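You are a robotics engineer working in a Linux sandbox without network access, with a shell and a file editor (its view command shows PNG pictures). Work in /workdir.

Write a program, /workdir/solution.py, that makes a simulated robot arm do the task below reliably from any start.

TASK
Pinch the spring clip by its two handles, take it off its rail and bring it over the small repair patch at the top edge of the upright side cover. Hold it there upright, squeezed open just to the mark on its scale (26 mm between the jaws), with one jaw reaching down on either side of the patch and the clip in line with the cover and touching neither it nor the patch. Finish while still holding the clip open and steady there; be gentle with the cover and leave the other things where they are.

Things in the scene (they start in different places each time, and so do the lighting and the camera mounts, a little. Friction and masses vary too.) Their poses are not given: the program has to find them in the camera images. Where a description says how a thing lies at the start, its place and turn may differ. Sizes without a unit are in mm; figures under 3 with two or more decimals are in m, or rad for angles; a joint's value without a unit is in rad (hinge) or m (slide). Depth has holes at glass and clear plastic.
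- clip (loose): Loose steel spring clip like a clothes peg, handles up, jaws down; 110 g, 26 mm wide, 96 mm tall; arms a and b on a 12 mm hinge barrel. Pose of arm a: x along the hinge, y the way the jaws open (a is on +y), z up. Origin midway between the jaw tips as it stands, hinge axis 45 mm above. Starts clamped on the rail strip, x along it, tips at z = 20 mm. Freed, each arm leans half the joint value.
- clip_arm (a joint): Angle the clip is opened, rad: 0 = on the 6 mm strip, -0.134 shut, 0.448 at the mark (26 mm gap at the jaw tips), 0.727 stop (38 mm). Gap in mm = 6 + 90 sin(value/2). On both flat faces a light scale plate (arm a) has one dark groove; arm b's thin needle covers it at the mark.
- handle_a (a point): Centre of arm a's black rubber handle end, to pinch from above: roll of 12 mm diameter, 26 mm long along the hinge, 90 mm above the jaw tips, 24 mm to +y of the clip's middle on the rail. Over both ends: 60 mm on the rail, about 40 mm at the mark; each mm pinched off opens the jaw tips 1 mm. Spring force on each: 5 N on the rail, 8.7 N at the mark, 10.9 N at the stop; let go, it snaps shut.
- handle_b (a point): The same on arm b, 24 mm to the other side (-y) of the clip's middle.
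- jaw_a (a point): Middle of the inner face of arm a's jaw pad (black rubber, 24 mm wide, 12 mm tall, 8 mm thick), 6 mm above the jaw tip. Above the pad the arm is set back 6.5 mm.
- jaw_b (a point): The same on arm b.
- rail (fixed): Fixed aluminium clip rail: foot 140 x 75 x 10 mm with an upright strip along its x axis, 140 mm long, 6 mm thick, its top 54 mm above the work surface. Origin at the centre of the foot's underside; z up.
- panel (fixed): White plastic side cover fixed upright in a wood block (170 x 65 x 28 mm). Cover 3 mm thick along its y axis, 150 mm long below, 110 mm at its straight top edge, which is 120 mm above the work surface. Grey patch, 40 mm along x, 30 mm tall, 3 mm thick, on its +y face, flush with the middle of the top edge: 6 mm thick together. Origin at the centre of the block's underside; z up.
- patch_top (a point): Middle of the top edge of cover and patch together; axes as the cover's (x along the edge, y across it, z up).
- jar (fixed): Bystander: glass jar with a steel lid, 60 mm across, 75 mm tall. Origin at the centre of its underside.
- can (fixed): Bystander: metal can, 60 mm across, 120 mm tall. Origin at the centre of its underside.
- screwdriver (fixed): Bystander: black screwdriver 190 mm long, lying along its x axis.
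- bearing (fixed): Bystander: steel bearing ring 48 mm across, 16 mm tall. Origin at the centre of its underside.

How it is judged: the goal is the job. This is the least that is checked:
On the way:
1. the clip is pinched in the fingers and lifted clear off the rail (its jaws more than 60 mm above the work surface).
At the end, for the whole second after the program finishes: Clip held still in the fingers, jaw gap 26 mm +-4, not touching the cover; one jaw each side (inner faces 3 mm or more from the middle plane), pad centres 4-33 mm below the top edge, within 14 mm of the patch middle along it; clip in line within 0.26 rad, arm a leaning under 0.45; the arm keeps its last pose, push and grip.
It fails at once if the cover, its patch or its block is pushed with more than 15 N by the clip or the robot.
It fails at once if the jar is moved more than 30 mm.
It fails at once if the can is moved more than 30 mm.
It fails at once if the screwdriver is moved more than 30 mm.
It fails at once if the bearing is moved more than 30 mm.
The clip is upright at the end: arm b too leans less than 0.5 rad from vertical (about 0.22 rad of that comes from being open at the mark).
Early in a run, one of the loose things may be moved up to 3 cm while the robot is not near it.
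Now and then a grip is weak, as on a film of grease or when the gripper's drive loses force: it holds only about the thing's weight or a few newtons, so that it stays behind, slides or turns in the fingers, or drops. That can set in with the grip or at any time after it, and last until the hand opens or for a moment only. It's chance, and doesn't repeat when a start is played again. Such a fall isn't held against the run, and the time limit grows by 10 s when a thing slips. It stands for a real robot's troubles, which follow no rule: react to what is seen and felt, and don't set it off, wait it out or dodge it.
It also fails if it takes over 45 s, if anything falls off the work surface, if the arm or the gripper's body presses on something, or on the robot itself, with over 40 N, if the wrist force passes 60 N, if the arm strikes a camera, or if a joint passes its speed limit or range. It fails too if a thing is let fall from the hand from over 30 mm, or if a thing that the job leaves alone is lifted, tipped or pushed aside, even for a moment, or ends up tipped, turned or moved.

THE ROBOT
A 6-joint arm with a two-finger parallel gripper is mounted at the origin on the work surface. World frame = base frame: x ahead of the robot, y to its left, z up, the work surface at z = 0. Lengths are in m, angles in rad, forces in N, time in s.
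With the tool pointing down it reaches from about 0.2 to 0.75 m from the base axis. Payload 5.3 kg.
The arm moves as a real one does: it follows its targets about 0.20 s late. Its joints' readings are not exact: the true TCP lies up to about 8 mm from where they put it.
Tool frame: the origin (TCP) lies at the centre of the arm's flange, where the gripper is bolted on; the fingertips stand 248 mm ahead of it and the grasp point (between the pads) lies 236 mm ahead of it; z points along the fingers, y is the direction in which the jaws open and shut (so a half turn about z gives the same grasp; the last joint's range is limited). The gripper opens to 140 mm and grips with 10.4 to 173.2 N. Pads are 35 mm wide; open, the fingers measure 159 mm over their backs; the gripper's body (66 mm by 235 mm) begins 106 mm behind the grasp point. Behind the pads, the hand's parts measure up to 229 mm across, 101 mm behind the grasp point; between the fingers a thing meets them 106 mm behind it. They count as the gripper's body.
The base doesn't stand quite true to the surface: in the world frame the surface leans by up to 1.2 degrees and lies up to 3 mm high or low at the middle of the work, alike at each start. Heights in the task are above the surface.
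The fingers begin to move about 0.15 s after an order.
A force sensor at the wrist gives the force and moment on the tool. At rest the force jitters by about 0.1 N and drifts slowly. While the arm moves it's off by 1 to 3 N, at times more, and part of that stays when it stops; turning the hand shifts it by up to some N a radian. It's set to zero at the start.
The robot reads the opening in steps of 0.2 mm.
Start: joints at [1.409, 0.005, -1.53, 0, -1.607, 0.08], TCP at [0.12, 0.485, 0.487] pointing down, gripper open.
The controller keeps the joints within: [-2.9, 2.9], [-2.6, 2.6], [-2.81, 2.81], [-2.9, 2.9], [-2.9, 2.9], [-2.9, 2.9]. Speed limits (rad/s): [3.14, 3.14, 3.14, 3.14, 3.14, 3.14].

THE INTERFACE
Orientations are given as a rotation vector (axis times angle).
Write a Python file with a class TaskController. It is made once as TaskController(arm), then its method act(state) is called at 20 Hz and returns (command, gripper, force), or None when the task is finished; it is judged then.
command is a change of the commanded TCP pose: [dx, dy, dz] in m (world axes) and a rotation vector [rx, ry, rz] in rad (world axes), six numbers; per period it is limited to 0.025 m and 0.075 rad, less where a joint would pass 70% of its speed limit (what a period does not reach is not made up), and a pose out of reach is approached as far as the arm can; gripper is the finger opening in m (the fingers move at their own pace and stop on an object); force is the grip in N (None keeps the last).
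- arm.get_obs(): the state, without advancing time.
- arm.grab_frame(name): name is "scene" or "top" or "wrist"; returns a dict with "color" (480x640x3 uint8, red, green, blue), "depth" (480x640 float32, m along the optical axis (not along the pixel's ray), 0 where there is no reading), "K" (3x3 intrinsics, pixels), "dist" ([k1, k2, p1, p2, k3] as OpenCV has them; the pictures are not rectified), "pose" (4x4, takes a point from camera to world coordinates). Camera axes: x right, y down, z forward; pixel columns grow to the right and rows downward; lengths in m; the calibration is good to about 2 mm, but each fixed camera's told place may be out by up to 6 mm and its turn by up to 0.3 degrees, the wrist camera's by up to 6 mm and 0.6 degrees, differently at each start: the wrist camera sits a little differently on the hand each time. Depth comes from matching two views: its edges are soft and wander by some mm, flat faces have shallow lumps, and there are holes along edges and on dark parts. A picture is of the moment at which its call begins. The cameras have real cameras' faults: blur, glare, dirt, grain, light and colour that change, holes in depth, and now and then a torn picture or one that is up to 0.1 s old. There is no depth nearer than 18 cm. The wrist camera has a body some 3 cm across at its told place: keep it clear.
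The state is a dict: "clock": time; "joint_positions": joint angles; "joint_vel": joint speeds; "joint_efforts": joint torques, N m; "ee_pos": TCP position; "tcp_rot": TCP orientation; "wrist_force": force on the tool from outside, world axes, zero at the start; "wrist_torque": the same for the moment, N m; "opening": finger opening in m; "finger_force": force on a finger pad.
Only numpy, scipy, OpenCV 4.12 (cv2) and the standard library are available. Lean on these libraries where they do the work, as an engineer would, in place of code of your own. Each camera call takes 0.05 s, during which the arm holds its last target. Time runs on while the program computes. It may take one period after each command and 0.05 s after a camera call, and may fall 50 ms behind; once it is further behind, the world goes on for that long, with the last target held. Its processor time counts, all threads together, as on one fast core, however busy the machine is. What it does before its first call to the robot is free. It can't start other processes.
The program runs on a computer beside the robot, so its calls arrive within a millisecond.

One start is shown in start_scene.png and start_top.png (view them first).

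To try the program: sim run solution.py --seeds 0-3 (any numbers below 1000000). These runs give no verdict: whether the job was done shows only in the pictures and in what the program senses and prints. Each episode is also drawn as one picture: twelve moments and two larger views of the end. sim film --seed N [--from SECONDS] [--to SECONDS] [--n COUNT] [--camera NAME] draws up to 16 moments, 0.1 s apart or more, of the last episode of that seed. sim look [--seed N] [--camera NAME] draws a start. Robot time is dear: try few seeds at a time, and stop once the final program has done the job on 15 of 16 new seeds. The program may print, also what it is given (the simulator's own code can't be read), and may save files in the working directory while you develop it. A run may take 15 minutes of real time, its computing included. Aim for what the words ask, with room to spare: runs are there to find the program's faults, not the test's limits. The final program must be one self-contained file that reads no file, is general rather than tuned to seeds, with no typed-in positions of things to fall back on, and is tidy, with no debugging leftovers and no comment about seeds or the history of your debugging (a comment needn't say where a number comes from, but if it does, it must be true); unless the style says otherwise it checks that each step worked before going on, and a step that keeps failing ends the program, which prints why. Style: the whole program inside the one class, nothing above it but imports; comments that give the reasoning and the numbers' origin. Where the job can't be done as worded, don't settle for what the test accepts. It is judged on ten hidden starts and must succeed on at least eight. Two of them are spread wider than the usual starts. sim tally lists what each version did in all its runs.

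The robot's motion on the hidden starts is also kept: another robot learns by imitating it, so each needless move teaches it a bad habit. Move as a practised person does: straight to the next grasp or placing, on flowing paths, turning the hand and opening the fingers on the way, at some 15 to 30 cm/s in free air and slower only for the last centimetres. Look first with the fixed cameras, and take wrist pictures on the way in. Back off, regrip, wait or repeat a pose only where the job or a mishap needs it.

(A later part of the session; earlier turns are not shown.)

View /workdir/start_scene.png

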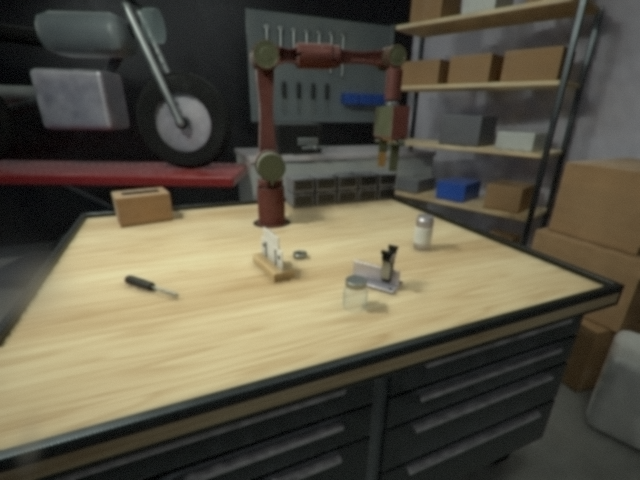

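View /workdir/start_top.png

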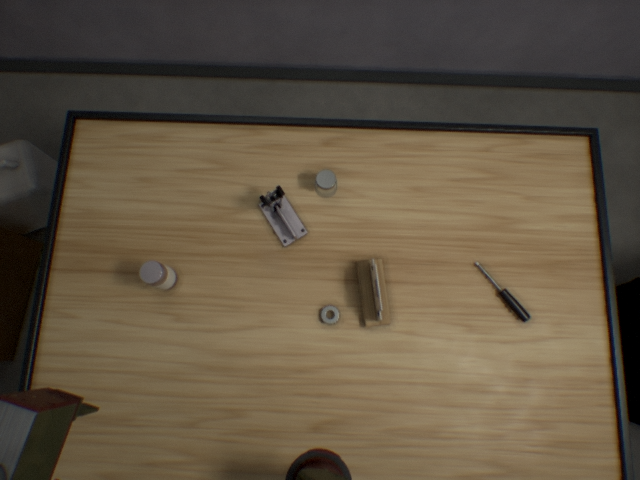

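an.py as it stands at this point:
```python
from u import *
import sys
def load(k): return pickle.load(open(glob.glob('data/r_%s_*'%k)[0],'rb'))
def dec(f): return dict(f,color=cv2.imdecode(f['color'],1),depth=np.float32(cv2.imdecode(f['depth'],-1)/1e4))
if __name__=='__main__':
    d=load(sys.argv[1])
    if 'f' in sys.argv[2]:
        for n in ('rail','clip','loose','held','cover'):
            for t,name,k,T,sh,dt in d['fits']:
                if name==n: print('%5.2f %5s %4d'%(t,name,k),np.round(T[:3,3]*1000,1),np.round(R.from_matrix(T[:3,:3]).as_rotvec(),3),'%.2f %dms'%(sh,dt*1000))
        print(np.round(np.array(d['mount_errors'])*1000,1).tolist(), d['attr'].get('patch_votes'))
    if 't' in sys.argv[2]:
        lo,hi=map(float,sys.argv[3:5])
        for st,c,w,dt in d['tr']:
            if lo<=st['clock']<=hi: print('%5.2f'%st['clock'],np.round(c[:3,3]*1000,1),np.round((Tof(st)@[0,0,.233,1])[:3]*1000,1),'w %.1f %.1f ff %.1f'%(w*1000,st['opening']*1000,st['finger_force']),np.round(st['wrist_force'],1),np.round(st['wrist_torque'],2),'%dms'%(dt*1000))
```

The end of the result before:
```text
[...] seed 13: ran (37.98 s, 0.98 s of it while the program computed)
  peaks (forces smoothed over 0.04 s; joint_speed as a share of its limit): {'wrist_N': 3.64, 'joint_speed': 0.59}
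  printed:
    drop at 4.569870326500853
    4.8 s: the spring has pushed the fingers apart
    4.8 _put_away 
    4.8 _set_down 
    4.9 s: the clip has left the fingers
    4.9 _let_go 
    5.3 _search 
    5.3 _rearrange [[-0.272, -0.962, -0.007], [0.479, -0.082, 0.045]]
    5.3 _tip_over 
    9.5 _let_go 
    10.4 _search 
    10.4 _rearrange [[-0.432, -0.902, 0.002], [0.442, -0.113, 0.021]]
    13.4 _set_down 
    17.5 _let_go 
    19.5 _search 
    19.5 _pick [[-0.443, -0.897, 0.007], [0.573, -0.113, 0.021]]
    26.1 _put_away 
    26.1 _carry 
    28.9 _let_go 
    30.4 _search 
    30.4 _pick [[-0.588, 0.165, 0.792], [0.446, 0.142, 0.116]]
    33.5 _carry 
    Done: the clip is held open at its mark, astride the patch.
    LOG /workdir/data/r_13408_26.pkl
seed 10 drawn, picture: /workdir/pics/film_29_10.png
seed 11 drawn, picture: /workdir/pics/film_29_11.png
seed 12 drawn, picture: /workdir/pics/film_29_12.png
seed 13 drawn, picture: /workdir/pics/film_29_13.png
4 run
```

```bash
cd /workdir; sim film --seed 11 --from 7 --to 21 --n 16 --camera wrist; sim film --seed 10 --from 6 --to 13 --n 16 --camera wrist; python3 an.py 13407 f | awk '$1>6 && $1<13'; python3 an.py 13407 t 8 12.4 | awk 'NR%3==0';  python3 an.py 13408 f | awk '$1>19 && $1<29'; python3 an.py 13408 t 19.5 26.4 | awk 'NR%4==0'
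```

```text
picture: /workdir/pics/part_0_11.png
picture: /workdir/pics/part_1_10.png
 6.80  rail  540 [ 540.3 -302.8    6.8] [ 0.001 -0.004 -0.862] 0.74 11ms
 7.08  rail  466 [ 540.4 -303.     7.2] [ 0.003 -0.006 -0.863] 0.80 11ms
 7.33  rail  458 [ 540.1 -303.2    6.9] [-0.001 -0.003 -0.86 ] 0.82 7ms
 7.47  rail  420 [ 539.1 -304.2    7.2] [-0.002 -0.008 -0.876] 0.80 7ms
 7.62  rail  424 [ 540.9 -304.5    7.3] [-0.003 -0.008 -0.859] 0.89 8ms
 7.78  rail  445 [ 540.4 -305.1    7.5] [-0.005 -0.008 -0.851] 0.93 8ms
 7.92  rail  463 [ 540.3 -304.9    7.6] [-0.    -0.008 -0.862] 0.95 7ms
 8.07  rail  475 [ 540.  -305.     7.5] [-0.006 -0.011 -0.864] 0.96 7ms
 8.22  rail  481 [ 540.  -304.9    7.5] [-0.005 -0.011 -0.866] 0.98 8ms
 8.38  rail  484 [ 539.8 -305.1    7.4] [-0.008 -0.012 -0.863] 0.96 8ms
 8.53  rail  479 [ 540.  -305.3    7.3] [-0.009 -0.01  -0.864] 0.98 11ms
 8.68  rail  482 [ 539.9 -304.8    7.4] [-0.007 -0.009 -0.867] 0.96 8ms
 8.82  rail  489 [ 539.7 -304.8    7.3] [-0.008 -0.011 -0.868] 0.97 8ms
 8.97  rail  470 [ 539.6 -304.8    7.3] [-0.009 -0.012 -0.866] 0.98 12ms
 9.12  rail  476 [ 539.8 -305.2    7.2] [-0.01  -0.009 -0.867] 0.99 7ms
 9.28  rail  479 [ 540.  -305.1    7.4] [-0.007 -0.01  -0.869] 0.98 11ms
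 9.43  rail  476 [ 540.  -305.2    7.3] [-0.008 -0.009 -0.871] 0.98 11ms
 9.57  rail  490 [ 539.5 -305.1    7.2] [-0.011 -0.009 -0.866] 0.98 8ms
 9.72  rail  492 [ 539.6 -305.     7.3] [-0.009 -0.01  -0.869] 0.97 12ms
 9.88  rail  486 [ 539.4 -304.7    7.2] [-0.008 -0.011 -0.866] 0.96 12ms
10.03  rail  477 [ 539.7 -304.7    7.2] [-0.008 -0.011 -0.867] 0.99 16ms
10.18  rail  476 [ 539.7 -305.1    7.3] [-0.008 -0.009 -0.864] 0.98 8ms
10.32  rail  471 [ 539.7 -305.1    7.3] [-0.008 -0.012 -0.864] 0.99 7ms
10.47  rail  492 [ 539.9 -305.6    7.2] [-0.009 -0.01  -0.865] 0.99 7ms
10.62  rail  495 [ 539.6 -305.     7.3] [-0.007 -0.011 -0.869] 0.97 11ms
10.78  rail  487 [ 539.8 -305.     7.3] [-0.005 -0.011 -0.869] 0.98 15ms
10.93  rail  480 [ 539.7 -304.9    7.3] [-0.008 -0.012 -0.864] 0.98 11ms
11.07  rail  482 [ 540.1 -305.3    7.4] [-0.007 -0.009 -0.869] 0.97 12ms
 6.80  clip  200 [ 554.9 -286.2   91.7] [ 0.353 -0.284 -1.08 ] 0.60 663ms
 7.08  clip  816 [ 548.9 -289.6   87.3] [ 0.442 -0.348 -0.953] 0.61 43ms
 7.33  clip  757 [ 550.9 -293.2   88.3] [ 0.465 -0.299 -1.023] 0.67 35ms
 7.47  clip  909 [ 550.8 -293.9   88.6] [ 0.465 -0.301 -0.995] 0.74 35ms
 7.62  clip 1003 [ 550.5 -293.9   88.8] [ 0.477 -0.302 -1.021] 0.75 43ms
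 7.78  clip 1119 [ 550.9 -294.7   89.1] [ 0.476 -0.271 -1.04 ] 0.75 43ms
 7.92  clip 1304 [ 553.3 -293.2   90.9] [ 0.399 -0.252 -1.032] 0.75 75ms
 8.07  clip 1438 [ 550.9 -294.7   89. ] [ 0.474 -0.286 -1.043] 0.81 19ms
 8.22  clip 1508 [ 553.2 -293.3   90.9] [ 0.4   -0.256 -1.05 ] 0.79 43ms
 8.38  clip 1536 [ 553.2 -291.9   89.7] [ 0.423 -0.286 -0.986] 0.82 24ms
 8.53  clip 1418 [ 549.5 -292.2   85.5] [ 0.538 -0.38  -0.916] 0.83 23ms
 8.68  clip 1722 [ 555.2 -291.9   88. ] [ 0.467 -0.289 -0.988] 0.75 75ms
 8.82  clip 1676 [ 555.3 -291.8   88.2] [ 0.467 -0.291 -0.991] 0.78 55ms
 8.97  clip 1666 [ 553.5 -292.9   86.6] [ 0.515 -0.311 -1.003] 0.78 59ms
 9.12  clip 1750 [ 554.  -293.2   86.6] [ 0.513 -0.313 -0.985] 0.77 39ms
 9.28  clip 1823 [ 555.4 -292.1   88.2] [ 0.469 -0.283 -0.996] 0.79 76ms
 9.43  clip 1865 [ 556.3 -292.1   88.6] [ 0.452 -0.281 -0.991] 0.83 31ms
 9.57  clip 1628 [ 556.7 -293.    88.7] [ 0.461 -0.267 -0.985] 0.85 21ms
 9.72  clip 1769 [ 555.2 -292.1   88.3] [ 0.456 -0.284 -1.003] 0.82 19ms
 9.88  clip 1685 [ 552.1 -293.9   85.8] [ 0.548 -0.341 -0.974] 0.80 43ms
10.03  clip 1749 [ 552.  -293.6   85.7] [ 0.54  -0.331 -0.988] 0.78 103ms
10.18  clip 1830 [ 554.7 -292.1   87.9] [ 0.464 -0.295 -0.988] 0.81 27ms
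10.32  clip 1865 [ 554.2 -292.4   87.3] [ 0.491 -0.31  -0.986] 0.80 32ms
10.47  clip 1590 [ 557.9 -291.4   89.6] [ 0.429 -0.261 -0.99 ] 0.83 19ms
10.62  clip 1745 [ 555.  -290.    88.8] [ 0.447 -0.292 -1.018] 0.84 23ms
10.78  clip 1776 [ 555.4 -290.8   88.5] [ 0.453 -0.295 -1.015] 0.81 27ms
10.93  clip 1764 [ 551.5 -292.9   85.6] [ 0.543 -0.345 -1.003] 0.80 71ms
11.07  clip 1852 [ 553.8 -291.6   87.5] [ 0.49  -0.314 -1.005] 0.78 83ms
11.88  held  951 [-0.3  0.4 -4.5] [ 0.145  0.031 -0.006] 0.89 34ms
12.12  held 1043 [-0.6  0.2 -5.1] [ 0.155  0.025 -0.   ] 0.92 23ms
 8.18 [ 550.9 -294.    99.7] [ 549.4 -288.6  120.1] w 76.0 92.0 ff 0.0 [ 1.3  0.7 -0.4] [-0.6   1.09 -0.01] 0ms
 8.38 [ 551.8 -293.8  100.8] [ 551.2 -292.6  108.7] w 76.0 76.5 ff 0.2 [ 1.5 -0.2  0.4] [-0.67  1.08 -0.05] 62ms
 8.62 [ 553.  -293.1   98.6] [ 551.1 -294.9  100.3] w 76.0 76.0 ff 0.0 [ 2.4 -0.2  1.5] [-0.6   0.92 -0.06] 0ms
 8.82 [ 553.2 -292.1   93.1] [ 552.9 -294.2   98. ] w 76.0 76.0 ff 0.0 [ 2.3  1.2 -0.1] [-0.45  0.93  0.02] 98ms
 9.07 [ 555.1 -291.9   92.1] [ 555.2 -293.1   96.2] w 76.0 76.0 ff 0.2 [1.9 0.1 0.6] [-0.6   1.06 -0.02] 0ms
 9.28 [ 554.7 -292.3   96.4] [ 555.1 -291.8   93.5] w 76.0 76.0 ff 0.1 [ 1.9  0.6 -0.1] [-0.6   1.05 -0.  ] 132ms
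 9.53 [ 554.3 -292.7   94.4] [ 556.1 -293.6   96. ] w 76.0 76.0 ff 0.1 [ 1.9 -0.2  1.1] [-0.7   1.05 -0.07] 0ms
 9.72 [ 555.9 -292.2   92.6] [ 554.9 -292.6   93.9] w 76.0 76.0 ff 0.1 [ 1.7 -0.6  1.2] [-0.74  1.09 -0.06] 63ms
 9.97 [ 555.5 -292.7   92.1] [ 553.5 -291.8   91.2] w 76.0 76.0 ff 0.0 [2.2 0.3 0.7] [-0.63  0.99 -0.04] 0ms
10.18 [ 554.7 -293.1  101.4] [ 554.8 -291.9   91.3] w 76.0 76.0 ff 0.0 [2.6 0.8 0.4] [-0.59  0.92 -0.01] 77ms
10.43 [ 553.8 -292.7   96. ] [ 556.7 -293.9   96.8] w 76.0 76.0 ff 0.1 [ 2.8 -0.2  0.9] [-0.67  0.97 -0.07] 0ms
10.62 [ 554.6 -292.2   92.4] [ 553.6 -291.6   96.4] w 76.0 76.0 ff 0.1 [1.9 0.9 0.4] [-0.66  1.15  0.01] 77ms
10.88 [ 555.2 -291.    92.6] [ 553.  -292.    93.8] w 76.0 76.0 ff 0.0 [1.4 0.3 0.4] [-0.63  1.06 -0.02] 0ms
11.07 [ 555.1 -290.8   89.4] [ 553.9 -291.    92.5] w 73.0 76.0 ff 0.0 [1.7 0.7 0.5] [-0.56  1.01 -0.01] 151ms
11.28 [ 555.1 -290.8   90.3] [ 556.3 -292.    92.4] w 64.0 76.0 ff 0.2 [1.7 0.1 0.7] [-0.63  1.07 -0.04] 0ms
11.43 [ 555.1 -290.8   93. ] [ 554.6 -292.7   90.6] w 55.0 68.7 ff 4.0 [-4.9 -6.6 -1.9] [-2.54  2.93 -0.18] 0ms
11.57 [ 555.1 -290.8   95.7] [ 554.4 -293.3   92. ] w 46.0 59.9 ff 9.3 [3.2 2.1 9. ] [ 0.54 -0.5   0.1 ] 0ms
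11.72 [ 555.1 -290.8   98.4] [ 555.  -293.2   94. ] w 38.8 51.0 ff 9.6 [1.7 1.2 9.2] [ 0.37 -0.21  0.09] 0ms
11.88 [ 555.1 -290.8  103.1] [ 555.1 -293.1   95.4] w 38.5 41.8 ff 9.5 [2.6 1.6 6.7] [ 0.18 -0.07  0.04] 71ms
12.07 [ 555.1 -290.8  132.9] [ 553.9 -290.5   99.1] w 38.5 38.9 ff 8.6 [ 1.7  1.3 -3.8] [-0.69  1.35  0.02] 0ms
12.28 [ 554.7 -289.   165.5] [ 555.3 -291.3  124.5] w 38.5 38.7 ff 8.6 [ 2.4 -0.7 -1.2] [-0.7   1.13 -0.04] 1ms
27.00  rail  314 [497.6 121.    7.6] [-0.008 -0.008 -0.262] 0.88 10ms
27.25  rail  415 [495.9 124.5   8. ] [-0.002 -0.008 -0.277] 0.89 7ms
27.50  rail  511 [497.5 126.2   8. ] [-0.003 -0.011 -0.278] 0.90 14ms
27.65  rail  580 [496.9 127.    8.1] [-0.005 -0.009 -0.287] 0.93 12ms
27.80  rail  600 [496.6 127.5   8. ] [-0.003 -0.007 -0.299] 0.93 11ms
27.95  rail  600 [496.8 126.9   8. ] [-0.001 -0.007 -0.292] 0.94 11ms
28.10  rail  600 [496.5 126.7   7.8] [-0.001 -0.007 -0.29 ] 0.96 10ms
28.25  rail  600 [496.  126.7   7.7] [-0.005 -0.007 -0.289] 0.95 11ms
28.40  rail  596 [496.2 127.    7.6] [-0.002 -0.01  -0.289] 0.97 8ms
28.55  rail  560 [496.1 126.2   7.6] [-0.003 -0.01  -0.287] 0.95 8ms
28.70  rail  520 [496.2 126.5   7.7] [-0.003 -0.008 -0.287] 0.95 11ms
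28.85  rail  497 [496.3 126.6   7.6] [-0.    -0.009 -0.287] 0.97 11ms
19.49 loose  200 [ 573.  -113.4   20.7] [ 1.534  0.946 -1.538] 0.85 684ms
19.95 loose  929 [ 573.5 -113.5   21. ] [ 1.514  0.969 -1.535] 0.80 27ms
20.20 loose  955 [ 573.8 -113.6   20.7] [ 1.522  0.957 -1.527] 0.81 19ms
20.45 loose  914 [ 573.4 -113.9   21. ] [ 1.506  0.963 -1.53 ] 0.82 21ms
20.70 loose  937 [ 572.9 -113.9   21.3] [ 1.512  0.957 -1.532] 0.82 35ms
20.95 loose  870 [ 572.9 -114.4   21.4] [ 1.513  0.957 -1.529] 0.83 27ms
21.20 loose  854 [ 572.9 -114.4   21.5] [ 1.518  0.938 -1.53 ] 0.85 27ms
21.45 loose  895 [ 572.8 -114.7   21.4] [ 1.512  0.945 -1.519] 0.82 23ms
21.70 loose  858 [ 572.4 -116.2   21.2] [ 1.517  0.937 -1.521] 0.83 23ms
21.95 loose  878 [ 573.1 -116.5   21.2] [ 1.511  0.941 -1.512] 0.81 21ms
22.20 loose  884 [ 572.5 -116.4   20.6] [ 1.527  0.935 -1.525] 0.85 23ms
22.45 loose  788 [ 572.6 -116.8   21.1] [ 1.524  0.924 -1.527] 0.86 19ms
22.70 loose  867 [ 572.9 -117.3   20.8] [ 1.52   0.924 -1.523] 0.85 19ms
22.85 loose  982 [ 573.4 -117.5   20.4] [ 1.525  0.937 -1.515] 0.88 23ms
23.00 loose 1142 [ 572.8 -116.5   19.9] [ 1.534  0.936 -1.517] 0.90 23ms
23.15 loose 1151 [ 572.7 -116.5   20. ] [ 1.524  0.95  -1.523] 0.91 23ms
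23.30 loose 1423 [ 572.5 -116.9   19.7] [ 1.534  0.944 -1.521] 0.90 16ms
23.45 loose 1626 [ 572.  -116.7   19.6] [ 1.538  0.943 -1.528] 0.91 23ms
23.60 loose 1835 [ 572.2 -116.9   19.7] [ 1.53   0.943 -1.522] 0.93 15ms
23.75 loose 2023 [ 571.9 -116.6   19.4] [ 1.538  0.94  -1.519] 0.92 11ms
23.90 loose 2202 [ 571.8 -116.7   19.4] [ 1.534  0.952 -1.528] 0.94 19ms
24.70  held 2011 [ -3.6   0.9 -12.7] [ 0.    -1.053 -0.003] 0.94 15ms
24.95  held 2042 [ -3.4   0.3 -12.6] [-0.    -1.046  0.003] 0.92 12ms
25.20  held 1939 [ -3.4   0.8 -12.6] [ 0.003 -1.048 -0.009] 0.92 11ms
25.45  held 2065 [ -3.4   0.1 -12.8] [ 0.012 -1.051  0.007] 0.94 11ms
25.70  held 1931 [ -3.6   0.3 -12.5] [ 0.003 -1.047  0.002] 0.92 19ms
25.95  held 2008 [ -3.4   0.2 -12.7] [ 0.013 -1.049  0.002] 0.94 15ms
27.00  held 2030 [ -3.3   0.5 -12.7] [-0.003 -1.054  0.006] 0.95 18ms
27.25  held 1996 [ -3.3   0.7 -12.7] [-0.001 -1.056 -0.001] 0.94 15ms
27.50  held 1864 [ -3.2   0.6 -12.8] [-0.002 -1.059  0.003] 0.94 20ms
27.65  held 1987 [ -3.3   0.8 -12.7] [-0.003 -1.061 -0.003] 0.95 19ms
27.80  held 1904 [ -3.2   0.4 -12.8] [ 0.006 -1.064  0.002] 0.95 19ms
27.95  held 2047 [ -3.1   0.4 -12.7] [ 0.007 -1.064  0.004] 0.93 16ms
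28.10  held 1935 [ -3.2   0.4 -12.9] [ 0.009 -1.065 -0.001] 0.93 14ms
28.25  held 1974 [ -3.3   0.3 -12.8] [ 0.008 -1.063  0.009] 0.95 19ms
28.40  held 1785 [ -3.2   0.3 -12.8] [ 0.001 -1.062  0.007] 0.93 14ms
28.55  held 1987 [ -3.1   0.5 -12.8] [ 0.006 -1.062 -0.002] 0.94 12ms
28.70  held 1885 [ -3.2   0.3 -12.7] [ 0.003 -1.063  0.002] 0.91 20ms
28.85  held 2020 [ -3.    0.4 -12.9] [ 0.005 -1.061  0.   ] 0.92 19ms
21.95 cover  600 [ 544.4 -253.7    9.5] [-0.003 -0.016 -0.599] 0.94 20ms
22.20 cover  600 [ 549.4 -257.7    9.4] [-0.005 -0.013 -0.604] 0.92 19ms
22.45 cover  422 [ 548.3 -257.8    9.1] [-0.005 -0.016 -0.587] 0.96 18ms
23.00 cover    0 [ 548.3 -257.7    9.4] [-0.004 -0.015 -0.599] 0.00 0ms
23.15 cover    0 [ 548.3 -257.7    9.4] [-0.004 -0.015 -0.599] 0.00 0ms
23.75 cover    0 [ 548.3 -257.7    9.4] [-0.004 -0.015 -0.599] 0.00 0ms
23.90 cover    0 [ 548.3 -257.7    9.4] [-0.004 -0.015 -0.599] 0.00 0ms
20.15 [ 574.8 -110.3  190.4] [591.5 -74.5 207.3] w 92.0 92.0 ff 0.0 [2.2 1.4 2. ] [ 0.23 -0.09 -0.11] 0ms
20.40 [ 572.6 -115.   188.5] [ 576.9 -104.8  196. ] w 92.0 92.0 ff 0.0 [ 2.9 -2.  -0.2] [-0.04  0.09 -0.11] 0ms
20.65 [ 572.7 -115.3  188.5] [ 572.3 -116.2  192.8] w 92.0 92.0 ff 0.0 [ 3.3 -0.2 -0.3] [ 0.11  0.19 -0.1 ] 0ms
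20.90 [ 572.6 -115.5  188.5] [ 571.9 -117.4  192.6] w 92.0 92.0 ff 0.0 [2.6 1.  0. ] [ 0.17  0.34 -0.09] 0ms
21.15 [ 572.2 -115.6  188.5] [ 572.2 -118.3  193.2] w 92.0 92.0 ff 0.0 [ 2.4  1.  -0. ] [ 0.18  0.48 -0.08] 0ms
21.40 [ 572.  -115.9  188.5] [ 571.6 -118.1  192.9] w 92.0 92.0 ff 0.0 [1.6 0.6 0.5] [ 0.06  0.63 -0.07] 2ms
21.65 [ 571.9 -115.9  188.5] [ 571.2 -118.2  192.6] w 92.0 92.0 ff 0.0 [ 1.5  0.6 -0.2] [-0.09  0.73 -0.05] 2ms
21.90 [ 571.9 -116.2  188.5] [ 571.6 -118.4  192.8] w 92.0 92.0 ff 0.0 [ 1.   1.1 -0.2] [-0.24  0.82 -0.04] 0ms
22.15 [ 571.8 -117.6  188.5] [ 571.  -118.9  193.1] w 92.0 92.0 ff 0.0 [ 0.8  0.4 -0.1] [-0.39  0.86 -0.02] 0ms
22.40 [ 571.5 -117.9  186.5] [ 570.8 -120.   193.1] w 92.0 92.0 ff 0.0 [0.3 0.6 0.1] [-0.56  0.83 -0.01] 0ms
22.65 [ 571.5 -118.   145.1] [ 571.2 -120.6  189. ] w 92.0 92.0 ff 0.0 [-0.2 -0.2  2.1] [-0.64  0.66 -0.  ] 0ms
22.95 [ 571.6 -118.3   92.2] [ 570.6 -120.3  142.8] w 92.0 92.0 ff 0.0 [-0.  -0.4 -1.6] [-0.93  0.65  0.01] 0ms
23.25 [ 571.7 -118.4   60.4] [ 568.4 -119.    95.3] w 92.0 92.0 ff 0.0 [-0.7 -0.6 -1.7] [-1.02  0.55  0.02] 2ms
23.55 [ 571.6 -118.3   41.3] [ 573.6 -120.5   65.7] w 76.0 85.4 ff 0.0 [ 0.1 -0.6 -0.7] [-1.04  0.5  -0.  ] 1ms
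23.85 [ 571.1 -118.4   32. ] [ 571.7 -118.8   41.3] w 76.0 76.0 ff 0.0 [-0.4 -0.9 -1.2] [-1.05  0.51  0.01] 0ms
24.10 [ 571.1 -118.4   32.9] [ 571.1 -118.6   33.2] w 64.0 76.0 ff 0.0 [-0.2 -0.5 -0.7] [-1.03  0.5   0.01] 0ms
24.30 [ 571.1 -118.4   36.5] [ 571.  -118.5   32.5] w 52.0 65.6 ff 3.5 [-0.4 -0.5 -0.2] [-1.    0.52  0.04] 0ms
24.50 [ 571.1 -118.4   40.1] [ 571.  -118.6   32.5] w 40.0 53.8 ff 6.6 [-0.2 -1.1  0.5] [-1.01  0.41 -0.02] 0ms
24.70 [ 571.1 -118.4   45.7] [ 569.2 -117.    34. ] w 38.8 41.8 ff 8.4 [-0.3 -0.6 -1.8] [-1.18  0.59  0.02] 43ms
24.95 [ 571.1 -118.4   83.5] [ 570.5 -116.4   47.5] w 38.8 38.9 ff 8.6 [-0.1  0.4 -2.6] [-1.21  0.61  0.01] 39ms
25.20 [ 571.1 -118.4  123.5] [ 571.3 -118.5   82.5] w 38.8 38.9 ff 8.6 [-0.6 -0.6 -1.4] [-1.2   0.61  0.03] 35ms
25.45 [ 571.1 -118.4  163.5] [ 571.2 -119.1  122. ] w 38.8 38.9 ff 8.6 [-0.3 -0.6 -1.7] [-1.18  0.6   0.02] 31ms
25.70 [ 571.1 -118.4  203.5] [ 571.  -119.3  161.8] w 38.8 38.9 ff 8.6 [-0.2 -0.3 -2.2] [-1.19  0.6   0.02] 48ms
25.95 [ 571.1 -118.4  243.5] [ 571.  -119.5  201.6] w 38.8 38.9 ff 8.6 [-0.  -0.4 -1.7] [-1.19  0.59  0.02] 38ms
26.20 [558.9 -91.5 273.1] [ 569.7 -116.7  240.6] w 38.8 38.9 ff 8.6 [-0.1 -2.2 -1.5] [-1.31  0.54 -0.03] 0ms
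26.40 [539.7 -49.1 275.3] [561.7 -96.2 268.2] w 38.8 38.9 ff 8.6 [-0.4 -1.5 -0.1] [-1.19  0.46 -0.03] 1ms
```

View /workdir/pics/part_0_11.png

View /workdir/pics/part_1_10.png

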